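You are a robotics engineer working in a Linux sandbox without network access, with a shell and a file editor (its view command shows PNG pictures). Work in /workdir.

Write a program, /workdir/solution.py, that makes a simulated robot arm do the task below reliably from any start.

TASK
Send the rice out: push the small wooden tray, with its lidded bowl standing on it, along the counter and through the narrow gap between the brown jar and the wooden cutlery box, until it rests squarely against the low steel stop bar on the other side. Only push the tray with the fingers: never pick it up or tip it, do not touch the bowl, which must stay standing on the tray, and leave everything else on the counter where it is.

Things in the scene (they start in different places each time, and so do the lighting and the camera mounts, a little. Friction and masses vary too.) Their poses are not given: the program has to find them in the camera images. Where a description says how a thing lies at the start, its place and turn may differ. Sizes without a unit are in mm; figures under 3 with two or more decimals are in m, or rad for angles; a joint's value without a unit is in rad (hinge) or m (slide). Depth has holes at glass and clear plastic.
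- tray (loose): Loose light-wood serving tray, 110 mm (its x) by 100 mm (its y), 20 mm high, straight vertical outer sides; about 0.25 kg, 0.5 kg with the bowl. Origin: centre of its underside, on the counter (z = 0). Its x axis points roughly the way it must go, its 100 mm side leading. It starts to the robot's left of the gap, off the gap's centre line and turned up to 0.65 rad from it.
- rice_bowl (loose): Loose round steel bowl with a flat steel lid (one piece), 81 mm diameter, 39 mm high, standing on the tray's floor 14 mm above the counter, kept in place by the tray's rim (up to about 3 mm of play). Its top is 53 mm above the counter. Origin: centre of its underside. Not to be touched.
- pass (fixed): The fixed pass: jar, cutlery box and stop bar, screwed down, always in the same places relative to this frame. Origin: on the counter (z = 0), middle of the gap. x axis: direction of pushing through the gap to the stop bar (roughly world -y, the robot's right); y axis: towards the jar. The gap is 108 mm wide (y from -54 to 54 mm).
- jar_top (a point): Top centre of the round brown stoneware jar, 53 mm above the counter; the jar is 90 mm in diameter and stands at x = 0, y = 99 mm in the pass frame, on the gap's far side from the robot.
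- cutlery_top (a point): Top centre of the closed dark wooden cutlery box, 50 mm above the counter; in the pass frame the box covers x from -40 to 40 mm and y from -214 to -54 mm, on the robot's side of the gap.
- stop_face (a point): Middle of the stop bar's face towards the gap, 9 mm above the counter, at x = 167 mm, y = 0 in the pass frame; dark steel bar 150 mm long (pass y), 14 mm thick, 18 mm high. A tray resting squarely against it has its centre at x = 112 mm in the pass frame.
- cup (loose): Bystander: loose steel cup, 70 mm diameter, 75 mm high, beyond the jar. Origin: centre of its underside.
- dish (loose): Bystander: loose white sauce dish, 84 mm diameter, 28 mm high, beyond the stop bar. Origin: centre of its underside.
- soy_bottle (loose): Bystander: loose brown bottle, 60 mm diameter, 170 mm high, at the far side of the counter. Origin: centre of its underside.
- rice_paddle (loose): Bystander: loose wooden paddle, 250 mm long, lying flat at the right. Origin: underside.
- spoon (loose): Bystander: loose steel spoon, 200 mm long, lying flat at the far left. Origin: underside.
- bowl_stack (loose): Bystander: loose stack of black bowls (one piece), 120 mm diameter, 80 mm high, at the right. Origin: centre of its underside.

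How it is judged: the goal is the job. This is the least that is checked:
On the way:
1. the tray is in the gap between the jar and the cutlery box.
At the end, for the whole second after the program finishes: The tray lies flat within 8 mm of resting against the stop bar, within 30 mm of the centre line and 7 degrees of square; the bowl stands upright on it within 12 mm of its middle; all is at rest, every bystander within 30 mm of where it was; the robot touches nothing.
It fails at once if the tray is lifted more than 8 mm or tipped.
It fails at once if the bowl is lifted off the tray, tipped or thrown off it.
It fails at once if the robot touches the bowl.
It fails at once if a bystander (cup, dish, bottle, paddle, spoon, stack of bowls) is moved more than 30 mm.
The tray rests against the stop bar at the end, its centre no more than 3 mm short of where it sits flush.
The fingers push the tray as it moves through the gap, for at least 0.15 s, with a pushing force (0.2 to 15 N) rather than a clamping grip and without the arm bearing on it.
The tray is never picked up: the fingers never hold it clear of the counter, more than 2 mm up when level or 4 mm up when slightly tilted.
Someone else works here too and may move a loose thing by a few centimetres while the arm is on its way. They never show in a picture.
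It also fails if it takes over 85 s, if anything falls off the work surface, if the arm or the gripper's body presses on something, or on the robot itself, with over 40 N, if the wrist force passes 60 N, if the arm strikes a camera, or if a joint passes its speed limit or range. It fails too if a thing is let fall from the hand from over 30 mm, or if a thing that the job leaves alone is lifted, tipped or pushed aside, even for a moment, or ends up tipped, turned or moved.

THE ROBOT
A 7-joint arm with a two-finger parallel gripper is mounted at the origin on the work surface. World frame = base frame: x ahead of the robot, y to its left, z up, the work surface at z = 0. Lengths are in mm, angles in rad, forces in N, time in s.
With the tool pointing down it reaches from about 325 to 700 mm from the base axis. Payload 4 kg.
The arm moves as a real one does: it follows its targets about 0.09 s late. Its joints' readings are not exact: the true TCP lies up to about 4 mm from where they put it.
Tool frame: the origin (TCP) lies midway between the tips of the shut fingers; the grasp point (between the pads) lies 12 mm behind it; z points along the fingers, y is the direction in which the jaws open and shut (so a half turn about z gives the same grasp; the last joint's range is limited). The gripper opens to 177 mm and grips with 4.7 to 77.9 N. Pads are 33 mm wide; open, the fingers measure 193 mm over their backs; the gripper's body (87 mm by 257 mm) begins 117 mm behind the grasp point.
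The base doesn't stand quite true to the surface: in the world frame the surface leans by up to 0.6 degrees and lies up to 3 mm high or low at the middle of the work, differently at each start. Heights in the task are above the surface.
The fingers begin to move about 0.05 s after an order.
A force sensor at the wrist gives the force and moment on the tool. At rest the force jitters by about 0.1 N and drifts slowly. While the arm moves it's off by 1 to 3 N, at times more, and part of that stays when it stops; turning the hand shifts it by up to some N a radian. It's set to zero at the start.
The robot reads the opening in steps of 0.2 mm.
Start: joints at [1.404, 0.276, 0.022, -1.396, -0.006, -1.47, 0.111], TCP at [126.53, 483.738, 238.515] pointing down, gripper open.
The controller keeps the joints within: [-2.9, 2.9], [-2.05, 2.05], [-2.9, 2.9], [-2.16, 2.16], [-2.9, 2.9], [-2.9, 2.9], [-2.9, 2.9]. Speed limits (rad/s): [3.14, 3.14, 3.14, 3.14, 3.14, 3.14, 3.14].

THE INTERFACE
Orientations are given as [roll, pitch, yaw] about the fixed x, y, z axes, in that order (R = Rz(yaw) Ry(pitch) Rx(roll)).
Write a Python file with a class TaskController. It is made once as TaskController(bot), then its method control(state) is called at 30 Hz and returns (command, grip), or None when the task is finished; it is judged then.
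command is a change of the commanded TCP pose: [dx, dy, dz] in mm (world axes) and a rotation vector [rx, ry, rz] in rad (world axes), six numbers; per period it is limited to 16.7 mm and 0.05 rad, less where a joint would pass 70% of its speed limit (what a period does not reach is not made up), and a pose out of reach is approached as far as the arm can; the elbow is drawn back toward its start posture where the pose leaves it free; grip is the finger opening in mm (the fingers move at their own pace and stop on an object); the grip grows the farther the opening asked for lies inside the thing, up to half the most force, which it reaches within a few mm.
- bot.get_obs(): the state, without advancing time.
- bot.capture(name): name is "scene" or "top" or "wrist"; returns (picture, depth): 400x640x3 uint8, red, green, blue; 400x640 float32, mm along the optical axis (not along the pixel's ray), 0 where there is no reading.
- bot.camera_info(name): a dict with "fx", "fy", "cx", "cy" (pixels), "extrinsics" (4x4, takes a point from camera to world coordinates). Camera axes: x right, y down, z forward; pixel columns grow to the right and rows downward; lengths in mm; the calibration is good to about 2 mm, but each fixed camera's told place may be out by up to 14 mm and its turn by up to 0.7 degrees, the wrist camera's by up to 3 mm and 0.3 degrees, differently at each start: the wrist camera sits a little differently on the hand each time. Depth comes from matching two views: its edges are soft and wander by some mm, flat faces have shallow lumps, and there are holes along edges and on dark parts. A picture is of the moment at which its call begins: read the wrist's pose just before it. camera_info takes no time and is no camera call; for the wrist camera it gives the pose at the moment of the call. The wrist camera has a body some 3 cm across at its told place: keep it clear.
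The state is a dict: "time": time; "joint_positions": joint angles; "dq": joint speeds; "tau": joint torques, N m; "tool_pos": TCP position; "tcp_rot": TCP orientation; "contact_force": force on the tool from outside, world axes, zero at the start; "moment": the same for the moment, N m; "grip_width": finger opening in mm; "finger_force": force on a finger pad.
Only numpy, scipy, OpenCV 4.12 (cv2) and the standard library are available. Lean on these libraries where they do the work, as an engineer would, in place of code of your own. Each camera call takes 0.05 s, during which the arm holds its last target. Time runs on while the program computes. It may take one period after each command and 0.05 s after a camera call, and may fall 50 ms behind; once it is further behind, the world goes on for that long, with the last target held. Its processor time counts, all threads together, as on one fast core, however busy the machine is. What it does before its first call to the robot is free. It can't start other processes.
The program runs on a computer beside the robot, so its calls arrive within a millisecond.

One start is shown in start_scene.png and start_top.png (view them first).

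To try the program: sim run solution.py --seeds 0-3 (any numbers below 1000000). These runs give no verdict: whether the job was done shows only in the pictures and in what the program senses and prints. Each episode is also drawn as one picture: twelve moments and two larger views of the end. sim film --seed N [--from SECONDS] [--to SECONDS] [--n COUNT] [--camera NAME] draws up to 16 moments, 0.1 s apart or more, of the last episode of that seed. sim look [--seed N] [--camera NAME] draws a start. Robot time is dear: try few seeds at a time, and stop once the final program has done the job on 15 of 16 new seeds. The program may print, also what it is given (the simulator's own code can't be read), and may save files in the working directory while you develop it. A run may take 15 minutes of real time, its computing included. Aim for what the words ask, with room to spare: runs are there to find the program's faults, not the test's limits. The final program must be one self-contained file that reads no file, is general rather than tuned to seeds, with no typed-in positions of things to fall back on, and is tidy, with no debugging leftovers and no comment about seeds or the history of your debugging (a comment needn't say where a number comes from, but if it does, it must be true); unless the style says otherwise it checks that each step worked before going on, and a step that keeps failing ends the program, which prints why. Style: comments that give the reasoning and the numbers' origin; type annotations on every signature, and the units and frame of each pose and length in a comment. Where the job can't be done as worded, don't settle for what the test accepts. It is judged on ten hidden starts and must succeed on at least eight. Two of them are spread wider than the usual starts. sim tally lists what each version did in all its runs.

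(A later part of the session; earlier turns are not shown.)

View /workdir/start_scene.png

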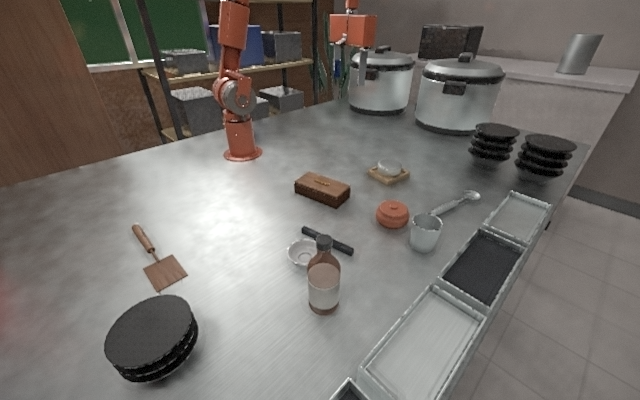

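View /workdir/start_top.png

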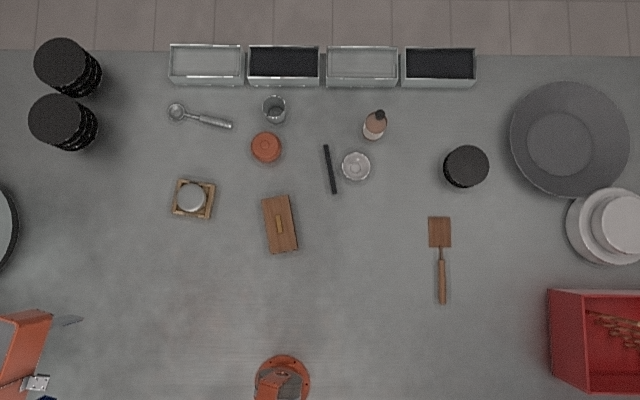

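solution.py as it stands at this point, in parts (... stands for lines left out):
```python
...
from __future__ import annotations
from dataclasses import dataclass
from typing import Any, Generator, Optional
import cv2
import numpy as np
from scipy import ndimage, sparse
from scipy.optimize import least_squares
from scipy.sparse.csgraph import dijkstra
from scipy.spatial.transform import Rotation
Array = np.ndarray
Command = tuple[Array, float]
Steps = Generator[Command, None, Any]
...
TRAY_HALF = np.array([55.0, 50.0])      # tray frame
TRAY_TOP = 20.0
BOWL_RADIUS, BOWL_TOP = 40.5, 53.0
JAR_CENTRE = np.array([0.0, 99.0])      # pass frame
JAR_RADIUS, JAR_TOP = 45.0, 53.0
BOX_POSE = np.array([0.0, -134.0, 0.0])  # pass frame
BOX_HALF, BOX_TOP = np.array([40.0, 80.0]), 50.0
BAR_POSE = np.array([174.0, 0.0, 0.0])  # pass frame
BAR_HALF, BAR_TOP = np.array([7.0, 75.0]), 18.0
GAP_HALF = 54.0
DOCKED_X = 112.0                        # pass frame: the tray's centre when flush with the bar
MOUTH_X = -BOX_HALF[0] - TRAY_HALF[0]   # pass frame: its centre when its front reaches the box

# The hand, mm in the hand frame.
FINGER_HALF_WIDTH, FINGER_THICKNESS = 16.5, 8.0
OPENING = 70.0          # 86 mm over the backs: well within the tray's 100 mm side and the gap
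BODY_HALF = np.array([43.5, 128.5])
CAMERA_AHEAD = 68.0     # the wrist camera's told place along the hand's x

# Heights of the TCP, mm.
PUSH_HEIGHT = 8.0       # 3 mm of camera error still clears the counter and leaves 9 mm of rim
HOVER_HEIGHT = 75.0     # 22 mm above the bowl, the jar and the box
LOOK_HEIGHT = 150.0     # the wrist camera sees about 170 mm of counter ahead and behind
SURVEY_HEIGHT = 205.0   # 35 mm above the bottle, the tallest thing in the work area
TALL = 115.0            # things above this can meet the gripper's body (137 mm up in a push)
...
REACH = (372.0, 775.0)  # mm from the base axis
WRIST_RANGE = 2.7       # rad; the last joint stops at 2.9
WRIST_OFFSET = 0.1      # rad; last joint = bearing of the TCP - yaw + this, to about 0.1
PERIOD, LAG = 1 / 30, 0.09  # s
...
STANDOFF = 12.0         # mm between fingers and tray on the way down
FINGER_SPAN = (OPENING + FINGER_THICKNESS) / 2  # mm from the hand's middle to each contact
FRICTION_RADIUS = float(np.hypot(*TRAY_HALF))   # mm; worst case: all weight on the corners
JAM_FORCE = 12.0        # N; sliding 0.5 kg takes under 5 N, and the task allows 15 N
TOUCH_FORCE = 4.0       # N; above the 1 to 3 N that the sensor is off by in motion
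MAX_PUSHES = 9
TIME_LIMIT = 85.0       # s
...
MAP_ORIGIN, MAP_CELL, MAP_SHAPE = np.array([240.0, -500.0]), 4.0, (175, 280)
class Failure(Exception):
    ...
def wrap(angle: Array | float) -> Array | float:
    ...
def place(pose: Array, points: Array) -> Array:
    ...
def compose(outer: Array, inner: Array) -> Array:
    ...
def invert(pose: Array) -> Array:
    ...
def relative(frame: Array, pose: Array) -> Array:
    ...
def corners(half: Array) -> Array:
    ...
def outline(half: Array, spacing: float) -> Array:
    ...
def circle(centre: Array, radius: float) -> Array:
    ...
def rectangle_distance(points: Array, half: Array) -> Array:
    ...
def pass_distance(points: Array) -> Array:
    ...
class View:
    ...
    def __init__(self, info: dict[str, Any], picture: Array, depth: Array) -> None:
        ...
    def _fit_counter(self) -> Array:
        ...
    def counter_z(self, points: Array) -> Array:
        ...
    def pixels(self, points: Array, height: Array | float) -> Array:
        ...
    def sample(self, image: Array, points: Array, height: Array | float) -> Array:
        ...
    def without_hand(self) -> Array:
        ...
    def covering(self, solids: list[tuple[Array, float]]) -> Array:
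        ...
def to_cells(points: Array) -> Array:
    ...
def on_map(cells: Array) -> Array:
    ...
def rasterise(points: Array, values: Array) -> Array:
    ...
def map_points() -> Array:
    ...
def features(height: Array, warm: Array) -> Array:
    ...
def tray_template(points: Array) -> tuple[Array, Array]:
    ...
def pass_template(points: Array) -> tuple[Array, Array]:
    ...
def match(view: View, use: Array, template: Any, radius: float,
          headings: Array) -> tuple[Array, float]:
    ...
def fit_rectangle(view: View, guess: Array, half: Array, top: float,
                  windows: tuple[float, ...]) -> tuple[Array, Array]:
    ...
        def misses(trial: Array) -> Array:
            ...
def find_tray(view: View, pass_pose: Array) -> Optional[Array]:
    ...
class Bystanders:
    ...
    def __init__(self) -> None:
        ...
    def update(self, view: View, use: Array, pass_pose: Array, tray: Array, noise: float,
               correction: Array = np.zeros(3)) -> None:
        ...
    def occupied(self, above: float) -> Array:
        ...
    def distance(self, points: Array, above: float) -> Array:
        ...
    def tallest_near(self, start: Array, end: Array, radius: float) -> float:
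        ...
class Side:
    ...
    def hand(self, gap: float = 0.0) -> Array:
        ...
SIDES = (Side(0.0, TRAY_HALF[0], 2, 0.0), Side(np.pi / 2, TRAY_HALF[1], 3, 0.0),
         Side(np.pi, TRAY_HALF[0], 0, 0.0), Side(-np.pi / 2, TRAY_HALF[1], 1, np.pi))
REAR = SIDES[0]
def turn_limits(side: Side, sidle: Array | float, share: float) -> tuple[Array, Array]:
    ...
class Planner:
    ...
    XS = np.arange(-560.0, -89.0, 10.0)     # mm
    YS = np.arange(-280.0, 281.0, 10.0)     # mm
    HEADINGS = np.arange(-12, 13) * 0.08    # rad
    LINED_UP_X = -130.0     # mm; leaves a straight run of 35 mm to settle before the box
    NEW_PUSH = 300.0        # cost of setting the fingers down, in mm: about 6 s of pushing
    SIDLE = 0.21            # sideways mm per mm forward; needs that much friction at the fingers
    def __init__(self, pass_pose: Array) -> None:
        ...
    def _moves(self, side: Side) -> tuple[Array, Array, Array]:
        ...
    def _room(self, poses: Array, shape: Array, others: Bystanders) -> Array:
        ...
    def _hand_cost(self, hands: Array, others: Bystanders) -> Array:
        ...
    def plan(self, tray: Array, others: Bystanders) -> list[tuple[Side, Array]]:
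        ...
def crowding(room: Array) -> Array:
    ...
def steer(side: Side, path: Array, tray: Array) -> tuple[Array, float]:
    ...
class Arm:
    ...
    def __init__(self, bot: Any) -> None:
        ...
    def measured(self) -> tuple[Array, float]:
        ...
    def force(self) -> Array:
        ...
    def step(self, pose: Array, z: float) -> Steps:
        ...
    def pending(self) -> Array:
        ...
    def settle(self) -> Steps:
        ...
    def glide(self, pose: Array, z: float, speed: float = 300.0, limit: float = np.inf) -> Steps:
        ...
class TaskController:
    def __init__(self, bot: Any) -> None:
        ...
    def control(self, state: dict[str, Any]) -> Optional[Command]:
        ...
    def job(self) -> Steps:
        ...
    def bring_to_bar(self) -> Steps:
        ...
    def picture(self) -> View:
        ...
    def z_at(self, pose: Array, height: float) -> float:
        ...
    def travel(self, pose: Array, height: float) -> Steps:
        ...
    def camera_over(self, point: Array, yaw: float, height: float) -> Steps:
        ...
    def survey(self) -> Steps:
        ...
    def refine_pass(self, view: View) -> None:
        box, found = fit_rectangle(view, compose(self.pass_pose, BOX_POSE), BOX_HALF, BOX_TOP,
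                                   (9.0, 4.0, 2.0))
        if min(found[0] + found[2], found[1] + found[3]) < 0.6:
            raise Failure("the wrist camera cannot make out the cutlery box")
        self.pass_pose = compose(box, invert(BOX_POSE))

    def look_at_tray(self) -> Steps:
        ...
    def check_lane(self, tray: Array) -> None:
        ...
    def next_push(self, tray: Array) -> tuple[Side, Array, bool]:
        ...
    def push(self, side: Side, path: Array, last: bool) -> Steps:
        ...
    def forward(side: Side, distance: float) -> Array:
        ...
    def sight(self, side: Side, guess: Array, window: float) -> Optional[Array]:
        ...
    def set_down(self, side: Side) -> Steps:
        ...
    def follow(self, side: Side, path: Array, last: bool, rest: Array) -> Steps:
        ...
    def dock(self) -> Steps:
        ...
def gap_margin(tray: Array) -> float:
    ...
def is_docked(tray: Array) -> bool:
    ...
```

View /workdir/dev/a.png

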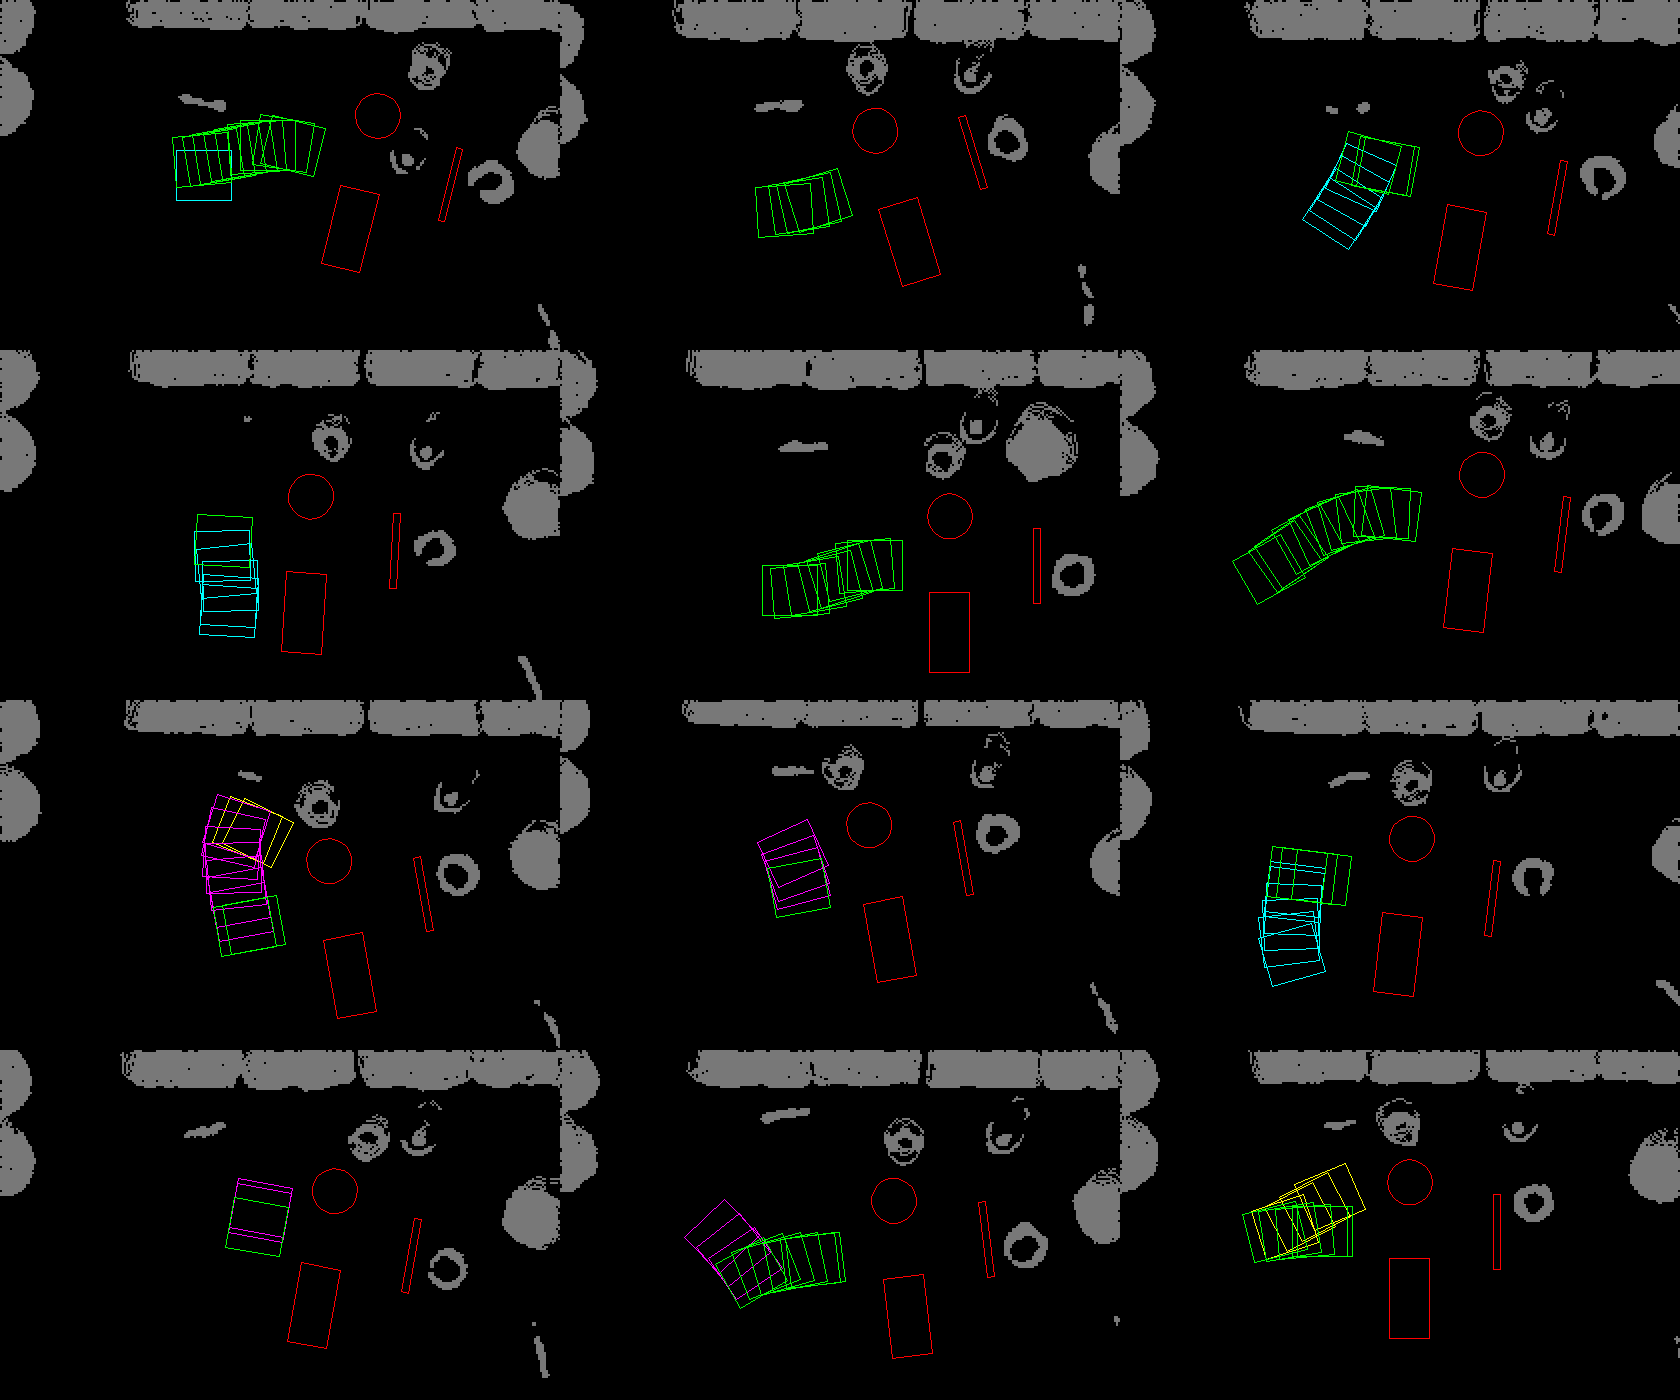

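```bash
cd /workdir; cat > dev/head.py <<'E'


# ===== development logging =====
import pickle
np.set_printoptions(precision=2,suppress=True,linewidth=170)
_Base=TaskController; _match=match; _fit=fit_rectangle; _View=View
LOG=dict(states=[],views=[],fits=[])
class View(_View):
    def __init__(s,info,pic,depth):
        _View.__init__(s,info,pic,depth); LOG['views'].append((info,pic,depth.astype('f2'))); s.n=len(LOG['views'])-1
def match(*a):
    r=_match(*a); print('   match %.2f'%r[1],end=''); return r
def fit_rectangle(v,g,h,t,w):
    r=_fit(v,g,h,t,w); LOG['fits'].append((v.n,g,h,t,w,r)); return r
class TaskController(_Base):
    def control(s,st):
        r=_Base.control(s,st)
        LOG['states'].append((st,s.arm.pose,s.arm.z,getattr(s,'ph','')))
        if r is None:
            LOG['pass']=s.pass_pose;LOG['map']=s.others.heights
            tag=int(abs(LOG['views'][0][0]['extrinsics'][0][3])*1000)%100000
            print('tag',tag);pickle.dump(LOG,open(f'/workdir/dev/l_{tag}.pkl','wb'))
        return r
    def T(s): return '%.1f'%s.arm.state['time']
    def refine_pass(s,v):
        _Base.refine_pass(s,v); print(s.T(),'pass',s.pass_pose[:2],'%.4f'%s.pass_pose[2],LOG['fits'][-1][-1][1])
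    def look_at_tray(s):
        old=s.tray; yield from _Base.look_at_tray(s)
        print(s.T(),'look',relative(s.pass_pose,s.tray),'moved',relative(old,s.tray),LOG['fits'][-2][-1][1],LOG['fits'][-1][-1][1])
    def next_push(s,t):
        r=_Base.next_push(s,t); print('   PUSH',SIDES.index(r[0]),r[1][0],'->',r[1][-1 - r[2]],r[2]); return r
    def follow(s,side,path,last,rest):
        s.ph='follow';s.rows=[];s.rest=rest;n=len(LOG['states'])
        r=yield from _Base.follow(s,side,path,last,rest); s.ph=''
        F=[np.linalg.norm((x[0]['contact_force']-rest)[:2]) for x in LOG['states'][n:]]
        A=np.array([x for x in s.rows if x is not None]).reshape(-1,6)
        if len(A):
            print(s.T(),'followed F med %.1f max %.1f'%(np.median(F),max(F)),'blind',len(s.rows)-len(A),'/',len(s.rows),'inhand min',A[:,3:].min(0),'max',A[:,3:].max(0),'end',A[-1,:3])
            G=A[(A[:,0]>-100)&(A[:,0]<95)]
            if last and len(G):print('   gap y',G[:,1].min().round(1),G[:,1].max().round(1),'th',abs(G[:,2]).max().round(3))
        s.rows=None; return r
    def sight(s,side,g,w):
        h=s.arm.measured()[0]; r=_Base.sight(s,side,g,w)
        if getattr(s,'rows',None) is not None:
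            s.rows.append(None if r is None else np.r_[relative(s.pass_pose,r),relative(compose(r,side.hand()),h)])
            LOG.setdefault('rows',[]).append((s.arm.state['time'],s.view.n,s.rows[-1],LOG['fits'][-1][-1][1],s.arm.force()-s.rest))
        else: print('  ',s.T(),'sight',None if r is None else relative(g,r),LOG['fits'][-1][-1][1])
        return r
    def dock(s):
        s.ph='dock';n=len(LOG['states']); r=yield from _Base.dock(s); s.ph=''
        print(s.T(),'dock',len(LOG['states'])-n,np.array([np.linalg.norm((x[0]['contact_force']-s.rest)[:2]) for x in LOG['states'][n:]])[-14:].round(1)); return r
E
cat > dev/go.sh <<'E'
cat solution.py dev/head.py > dev/logged.py; sim run dev/logged.py --seeds $1
E
sh dev/go.sh 1
```

```text
seed 1: ran (5.44 s, 0.47 s of it while the program computed)
  peaks (forces smoothed over 0.04 s; joint_speed as a share of its limit): {'wrist_N': 0.91, 'joint_speed': 0.19}
  printed:
       match 0.25   match 0.21   match 0.22Stopped: the wrist camera cannot make out the cutlery box.
    tag 61587
seed 1 drawn, picture: /workdir/pics/film_18_1.png
1 run
```

```bash
cd /workdir; cat > dev/t2.py <<'E'
import sys,time,pickle;sys.path.insert(0,'.')
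from solution import *
np.set_printoptions(precision=2,suppress=True,linewidth=150)
L=pickle.load(open(f'dev/l_{sys.argv[1]}.pkl','rb'));ims=[]
for k in sys.argv[2:]:
    n,g,h,t,w,r=L['fits'][int(k)];i,p,d=L['views'][n];v=View(i,p,d.astype('f4'))
    r2=fit_rectangle(v,g,h,t,w);print(n,g,r,r2,v.plane*[1e3,1e3,1])
    im=cv2.resize(p[...,::-1],None,fx=2,fy=2,interpolation=cv2.INTER_CUBIC)
    for q,c in((g,(255,0,0)),(r2[0],(0,255,0))):
        for u in v.pixels(place(q,outline(h,8)),t):cv2.circle(im,tuple(np.round(u*2+.5).astype(int)),1,c,-1)
    W=cv2.resize(cv2.cvtColor(np.clip(v.warmth*3+60,0,255).astype('u1'),cv2.COLOR_GRAY2BGR),None,fx=2,fy=2)
    ims.append(np.hstack([im[:620,200:1160],W[:620,200:1160]]))
cv2.imwrite('dev/a.png',np.vstack(ims))
E
python3 dev/t2.py 61587 0
```

View /workdir/dev/a.png

```text
1 [459.98 -95.6   -1.27] (array([463.08, -95.49,  -1.27]), array([0., 0., 0., 0.])) (array([463.07, -95.5 ,  -1.27]), array([0., 0., 0., 0.])) [-10.2   -2.11   8.77]
```

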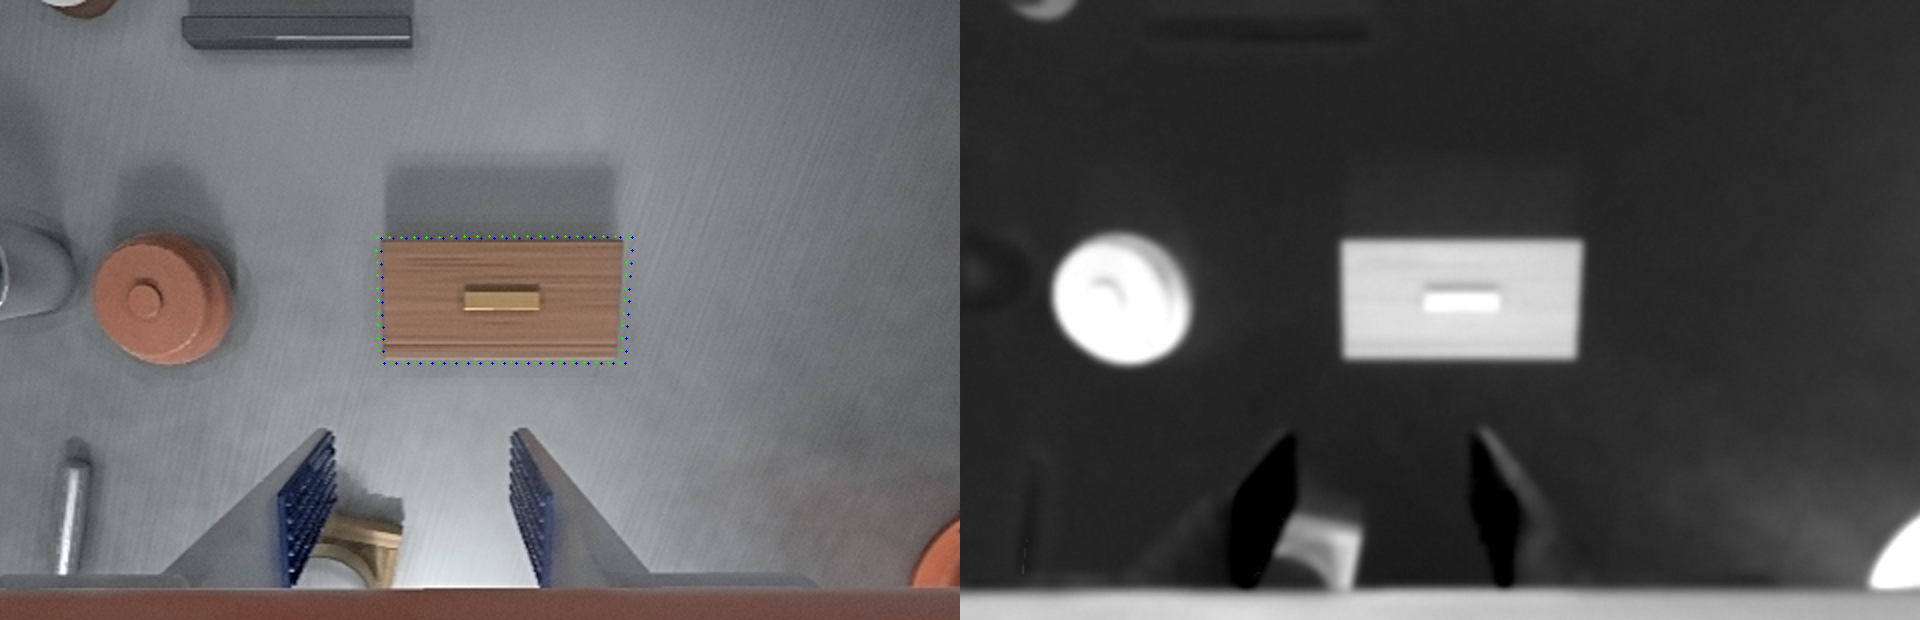

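```bash
cd /workdir; cat > dev/t3.py <<'E'
import sys,time,pickle;sys.path.insert(0,'.')
from solution import *
np.set_printoptions(precision=2,suppress=True,linewidth=150)
S,L=pickle.load(open('dev/q.pkl','rb'))
W=[View(*s[2:]) for s in S if s[0]=='wrist']
def size(v,pose,half,top):
    out=[]
    for k in range(4):
        n=np.round([np.cos(k*np.pi/2),np.sin(k*np.pi/2)]);al=np.linspace(-.8,.8,30)[:,None]
        pr=(n+al*n[::-1])*half;ac=np.arange(-7,7.1,.1)
        ln=place(pose,pr[:,None]+ac[:,None]*n)
        o=[]
        for im in (v.warmth,v.colour.sum(-1)):
            p=np.nanmean(v.sample(im,ln,top),0);g=ndimage.gaussian_filter1d(p,5,order=1);o.append(ac[np.argmax(abs(g))])
        out.append(o)
    return np.array(out).T
for i in (1,2):
    v=W[i];g=np.array([463,-95.5,-1.27]);p,f=fit_rectangle(v,g,BOX_HALF,45.,(9,4,2))
    q=place(invert(p),v.points)
    lid=(rectangle_distance(q,BOX_HALF)<-6)&(abs(q[...,0])>15);hd=rectangle_distance(q,np.array([3,18]))<0
    print(p,f,'lid',np.median(v.height[lid]),'handle',np.median(v.height[hd]),'plane',v.plane*[1e3,1e3,1],v.counter_z(np.array([520,100.])));print(size(v,p,BOX_HALF,45.))
for i in (0,3,4):
    v=W[i];p=find_tray(v,np.array([0,0,-1.27]));p2,f=fit_rectangle(v,p if p is not None else np.array([516,172,-1.47]),TRAY_HALF,20.,(9,4,2));q=place(invert(p2),v.points)
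    print(p,p2,f,'bowl',np.median(v.height[np.linalg.norm(q,axis=-1)<25]),v.counter_z(np.array([520,100.])));print(size(v,p2,TRAY_HALF,20.))
E
python3 dev/t3.py
```

```text
[463.07 -95.7   -1.27] [0. 0. 0. 0.] lid 44.96820633678921 handle 50.13183175060337 plane [-9.63 -2.51  8.97] 3.7128166319080638
[[-1.5 -0.8 -1.6 -2.3]
 [-2.6  0.8 -2.8 -1.7]]
[462.71 -95.98  -1.27] [0. 0. 0. 0.] lid 268.0489346784952 handle 49.939403524932686 plane [-9.68 -2.88  8.98] 3.6590372828260636
[[-1.6  0.2 -1.6 -3.4]
 [-2.7 -0.2 -2.6 -3.7]]
[520.2  151.44  -1.46] [520.2  151.45  -1.46] [1.   1.   1.   0.67] bowl 348.4788421669316 4.657636003476268
[[-0.2  0.5  1.4 -0.5]
 [-0.4  0.3  1.8 -0.7]]
[523.32 152.93  -1.46] [523.32 152.93  -1.46] [1. 1. 1. 1.] bowl 333.20655321172944 4.235009193335047
[[-0.2 -0.3 -0.2 -0.1]
 [-0.4 -0.5 -0.2 -0.1]]
None [521.53 172.32  -1.46] [0.   0.83 0.   0.83] bowl 238.05677453450917 4.2120182716484145
[[ 5.3 -0.3 -0.4 -0.3]
 [ 3.4 -0.5 -5.8 -0.3]]
```

```bash
cd /workdir; python3 - <<'E'
s=open('solution.py').read()
s=s.replace("""
# The hand, mm in""","""
# The box's lid as measured in wrist pictures, mm: it lies 5 mm below the handle, and its
# outline shows 1.6 mm inside the box's size all round.
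LID_HALF, LID_TOP = BOX_HALF - 1.6, 45.0

# The hand, mm in""")
s=s.replace("compose(self.pass_pose, BOX_POSE), BOX_HALF, BOX_TOP,","compose(self.pass_pose, BOX_POSE), LID_HALF, LID_TOP,")
open('solution.py','w').write(s)
E
sh dev/go.sh 1
```

```text
seed 1: ran (24.02 s, 2.4 s of it while the program computed)
  peaks (forces smoothed over 0.04 s; joint_speed as a share of its limit): {'wrist_N': 7.18, 'joint_speed': 0.21}
  printed:
       match 0.25   match 0.21   match 0.224.0 pass [590.96 -56.52] -1.2754 [1. 1. 1. 1.]
    5.2 pass [591.66 -55.97] -1.2737 [1.   1.   0.88 1.  ]
       match 0.177.0 look [-219.67   -4.63   -0.19] moved [ 2.97 -1.32  0.01] [1. 1. 1. 1.] [0.17 0.21 0.21 0.17]
       PUSH 0 [-220.      0.     -0.16] -> [-170.    0.    0.] True
       9.5 sight [-0.28  0.53  0.  ] [1. 1. 1. 1.]
       10.4 sight [-0.28  0.1  -0.  ] [1. 1. 1. 1.]
    19.6 followed F med 1.0 max 3.7 blind 0 / 32 inhand min [-0.07 -0.25 -0.01] max [1.68 1.01 0.01] end [104.53  -0.04   0.  ]
       gap y -0.3 0.3 th 0.005
    20.8 dock 33 [1.2 1.3 1.2 1.3 1.2 1.1 1.1 2.  2.1 2.8 3.1 3.6 4.1 4.8]
       match 0.2022.4 look [112.41  -0.98  -0.  ] moved [ 7.87 -0.96 -0.  ] [0. 1. 1. 1.] [0. 0. 0. 1.]
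    Done: the tray rests against the stop bar.
    tag 61587
seed 1 drawn, picture: /workdir/pics/film_19_1.png
1 run
```

View /workdir/pics/film_19_1.png

```bash
cd /workdir; sh dev/go.sh 0,5,8,22,27
```

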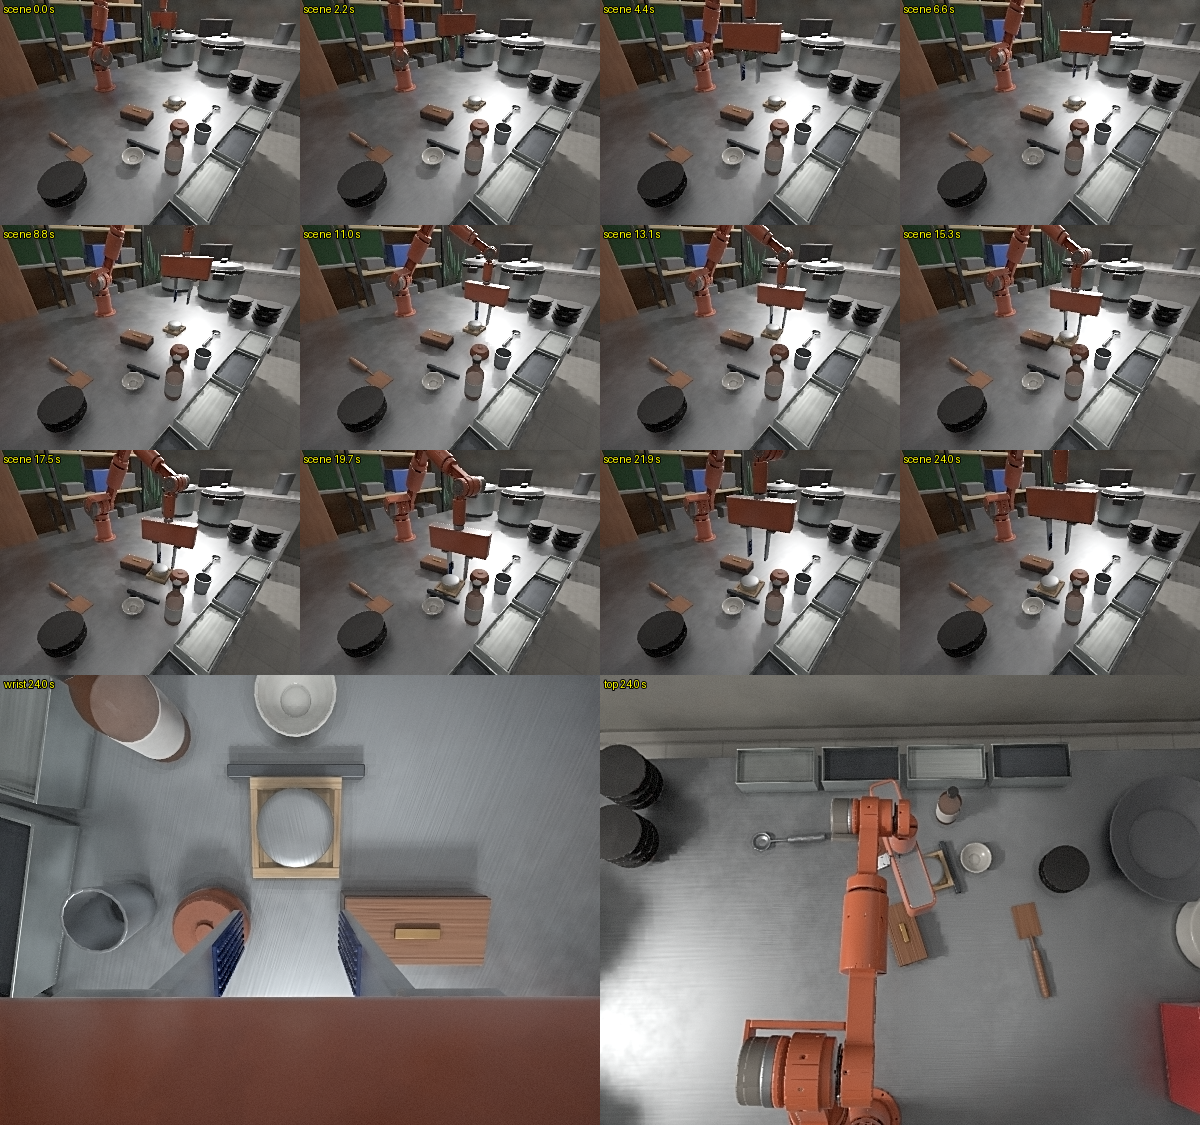

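```text
seed 0: ran (9.56 s, 0.86 s of it while the program computed)
  peaks (forces smoothed over 0.04 s; joint_speed as a share of its limit): {'wrist_N': 1.78, 'joint_speed': 0.22}
  printed:
       match 0.27   match 0.23   match 0.214.6 pass [ 601.36 -108.79] -1.7785 [1. 1. 1. 1.]
    5.8 pass [ 601.44 -108.09] -1.7755 [1.   1.   0.92 1.  ]
       match 0.198.0 look [-301.49  -92.94    0.19] moved [ 4.24  4.7  -0.01] [1. 1. 1. 1.] [0.21 0.17 0.21 0.21]
    Stopped: a bystander stands between the gap and the stop bar, where the tray has to go, and it may not be moved.
    tag 78932
seed 5: ran (35.08 s, 3.82 s of it while the program computed)
  peaks (forces smoothed over 0.04 s; joint_speed as a share of its limit): {'wrist_N': 6.2, 'joint_speed': 0.41}
  printed:
       match 0.25   match 0.22   match 0.224.3 pass [542.66   0.78] -1.6371 [1. 1. 1. 1.]
    5.6 pass [543.31   1.52] -1.6357 [1.   0.96 0.88 1.  ]
       match 0.187.0 look [-149.08 -145.     -0.  ] moved [ 2.13 -3.26  0.  ] [1. 1. 1. 1.] [0.25 0.17 0.12 0.17]
       PUSH 1 [-150. -140.    0.] -> [-170.    0.    0.] False
       10.7 sight [-0.67  4.15  0.  ] [1. 1. 1. 1.]
       11.6 sight [-0.52 -0.1   0.  ] [1. 1. 1. 1.]
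    16.3 followed F med 1.1 max 3.3 blind 0 / 13 inhand min [-1.87  0.22  0.  ] max [-1.8   0.66  0.  ] end [-169.21   -4.04    0.01]
       match 0.1817.9 look [-167.1    -0.48   -0.01] moved [ 2.13  3.55 -0.01] [1. 1. 1. 1.] [0.17 0.12 0.12 0.21]
       PUSH 0 [-170.    0.    0.] -> [-170.    0.    0.] True
       21.6 sight [-0.7  -3.97  0.  ] [1. 1. 1. 1.]
       22.4 sight [-0.26  0.16  0.  ] [1.   1.   0.92 1.  ]
    30.7 followed F med 1.0 max 3.2 blind 0 / 28 inhand min [-2.34 -0.09 -0.  ] max [-2.09  0.24  0.  ] end [105.26  -0.2   -0.  ]
       gap y -0.2 0.2 th 0.003
    31.8 dock 30 [1.  1.1 1.  1.2 1.3 1.  1.5 2.  2.4 2.9 3.4 3.7 4.3 5. ]
       match 0.2133.4 look [111.88  -0.92  -0.  ] moved [ 6.62 -0.7  -0.  ] [0. 1. 1. 1.] [0. 0. 0. 1.]
    Done: the tray rests against the stop bar.
    tag 65652
seed 8: ran (10.09 s, 1.93 s of it while the program computed)
  peaks (forces smoothed over 0.04 s; joint_speed as a share of its limit): {'wrist_N': 1.68, 'joint_speed': 0.29}
  printed:
       match 0.24   match 0.22   match 0.224.1 pass [514.04 -49.19] -1.3645 [1. 1. 1. 1.]
    5.3 pass [514.94 -48.33] -1.3630 [1.   1.   0.92 1.  ]
       match 0.177.4 look [-128.6   187.33   -0.57] moved [0.18 6.62 0.03] [1. 1. 1. 1.] [0.21 0.17 0.21 0.17]
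    Stopped: no chain of pushes brings the tray to the gap without disturbing things.
    tag 91571
seed 22: stopped at 37.39 s: the program stopped with an error, or used up its computing time (37.39 s, 3.69 s of it while the program computed)
  peaks (forces smoothed over 0.04 s; joint_speed as a share of its limit): {'wrist_N': 5.74, 'joint_speed': 0.42}
  printed:
    Traceback (most recent call last):
      File "/workdir/dev/logged.py", line 878, in control
        print('tag',tag);pickle.dump(LOG,open(f'/workdir/dev/l_{tag}.pkl','wb'))
                         ~~~~~~~~~~~^^^^^^^^^^^^^^^^^^^^^^^^^^^^^^^^^^^^^^^^^^^^
    OSError: [Errno 27] File too large
       match 0.24   match 0.24   match 0.234.1 pass [537.45 -54.08] -1.4331 [1. 1. 1. 1.]
    5.4 pass [538.3  -52.68] -1.4305 [1.   1.   0.88 1.  ]
       match 0.188.0 look [-347.39   75.71    0.5 ] moved [6.71 2.51 0.1 ] [1. 1. 1. 1.] [0.17 0.17 0.17 0.21]
       PUSH 3 [-350.     80.      0.48] -> [-320.      0.      0.16] False
       12.3 sight [ 0.    0.02 -0.  ] [0.   0.88 0.   0.  ]
       13.2 sight [ 0.    0.06 -0.  ] [0.   0.38 0.   0.  ]
    16.7 followed F med 0.7 max 3.0 blind 0 / 9 inhand min [ 1.33 -0.47 -0.01] max [1.63 0.76 0.01] end [-320.41    1.28    0.16]
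       match 0.1818.6 look [-317.17    1.2     0.16] moved [ 3.2  -0.59  0.  ] [1. 1. 1. 1.] [0.17 0.21 0.17 0.21]
       PUSH 0 [-320.      0.      0.16] -> [-170.    0.    0.] True
       22.5 sight [-3.04 -0.31 -0.  ] [1. 1. 1. 1.]
       23.3 sight [-0.35  0.29  0.  ] [1. 1. 1. 1.]
    34.5 followed F med 0.7 max 3.0 blind 0 / 39 inhand min [ 0.15  0.17 -0.01] max [ 1.07  0.56 -0.  ] end [102.29  -0.3    0.01]
       gap y -0.6 0.4 th 0.007
    35.7 dock 37 [0.9 0.7 0.8 0.8 0.7 0.8 0.7 0.9 1.5 2.1 2.5 2.9 3.6 4.3]
       match 0.2137.3 look [112.85  -1.56  -0.  ] moved [10.55 -1.32 -0.01] [0. 1. 1. 1.] [0. 0. 0. 1.]
    Done: the tray rests against the stop bar.
    tag 59570
seed 27: ran (34.28 s, 3.74 s of it while the program computed)
  peaks (forces smoothed over 0.04 s; joint_speed as a share of its limit): {'wrist_N': 6.01, 'joint_speed': 0.41}
  printed:
       match 0.24   match 0.23   match 0.214.3 pass [561.77  43.77] -1.5696 [1. 1. 1. 1.]
    5.5 pass [562.61  44.59] -1.5684 [1.   1.   0.88 1.  ]
       match 0.177.2 look [-156.83   70.97    0.34] moved [-1.74  0.34 -0.06] [1. 1. 1. 1.] [0.21 0.17 0.21 0.17]
       PUSH 3 [-160.     70.      0.32] -> [-150.    0.    0.] False
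       11.3 sight [ 0.49  4.21 -0.  ] [0.   0.83 0.   0.  ]
       12.1 sight [-0.    0.19  0.  ] [0.   0.75 0.   0.  ]
    15.6 followed F med 0.7 max 2.8 blind 0 / 8 inhand min [-0.01 -0.28 -0.  ] max [1.31 0.13 0.  ] end [-151.92    3.86    0.02]
       match 0.1617.5 look [-146.9     0.62    0.01] moved [ 4.96 -3.34 -0.01] [1. 1. 1. 1.] [0.04 0.12 0.04 0.12]
       PUSH 0 [-150.    0.    0.] -> [-150.    0.    0.] True
       21.2 sight [-4.04 -3.37 -0.  ] [1. 1. 1. 1.]
       22.0 sight [-0.36  0.29  0.  ] [1. 1. 1. 1.]
    30.1 followed F med 1.1 max 3.3 blind 0 / 26 inhand min [-0.17 -0.14 -0.01] max [-0.09  0.35 -0.  ] end [101.11   0.06   0.  ]
       gap y -0.3 0.2 th 0.005
    31.0 dock 29 [1.2 1.1 1.  1.2 1.1 1.2 1.2 1.9 2.3 2.7 3.1 3.7 4.  4.7]
       match 0.2132.6 look [112.55  -1.31  -0.  ] moved [11.44 -1.39 -0.  ] [0. 1. 1. 1.] [0.   0.   0.   0.96]
    Done: the tray rests against the stop bar.
    tag 61655
seed 0 drawn, picture: /workdir/pics/film_24_0.png
seed 5 drawn, picture: /workdir/pics/film_24_5.png
seed 8 drawn, picture: /workdir/pics/film_24_8.png
seed 22 drawn, picture: /workdir/pics/film_24_22.png
seed 27 drawn, picture: /workdir/pics/film_24_27.png
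5 run
```

```bash
cd /workdir; cat > dev/t4.py <<'E'
import sys,time,pickle;sys.path.insert(0,'.')
from solution import *
np.set_printoptions(precision=2,suppress=True,linewidth=150)
L=pickle.load(open(f'dev/l_{sys.argv[1]}.pkl','rb'));r=L['pass'];o=Bystanders();o.heights=L['map']
tr=L['fits'][-2][-1][0];t=relative(r,tr);print(tr,t)
pl=Planner(r)
im=cv2.resize(np.clip(o.occupied(0)*(80+o.heights),0,255).astype('u1'),None,fx=5,fy=5,interpolation=0);im=cv2.cvtColor(im,cv2.COLOR_GRAY2BGR)
def poly(pts,c):cv2.polylines(im,[(to_cells(place(r,pts))[:,::-1]*5+2.5).astype('i4')],True,c)
poly(circle(JAR_CENTRE,45),(0,0,255));poly(place(BOX_POSE,corners(BOX_HALF)),(0,0,255));poly(place(t,corners(TRAY_HALF)),(0,255,0))
for sd in SIDES:
    h=compose(t,sd.hand(STANDOFF));print(pl._hand_cost(np.array([h,compose(t,sd.hand())]),o),np.hypot(*place(r,h)))
    for y in(-39,39):poly(place(h,corners(np.array([16.5,4]))+[0,y]),(255,255,0))
im=im[::-1,::-1][:800,300:1000]
cv2.imwrite('dev/a.png',np.hstack([im,cv2.resize(L['views'][-1][1][...,::-1],None,fx=2,fy=2)]))
E
python3 dev/t4.py 91571
```

View /workdir/dev/a.png

```text
[671.71 116.14  -1.93] [-128.6   187.33   -0.57]
[0.37 0.28] 727.7670699260714
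[0. 0.] 615.42606541941
[inf inf] 643.1730051871834
[inf inf] 750.2980612214561
```

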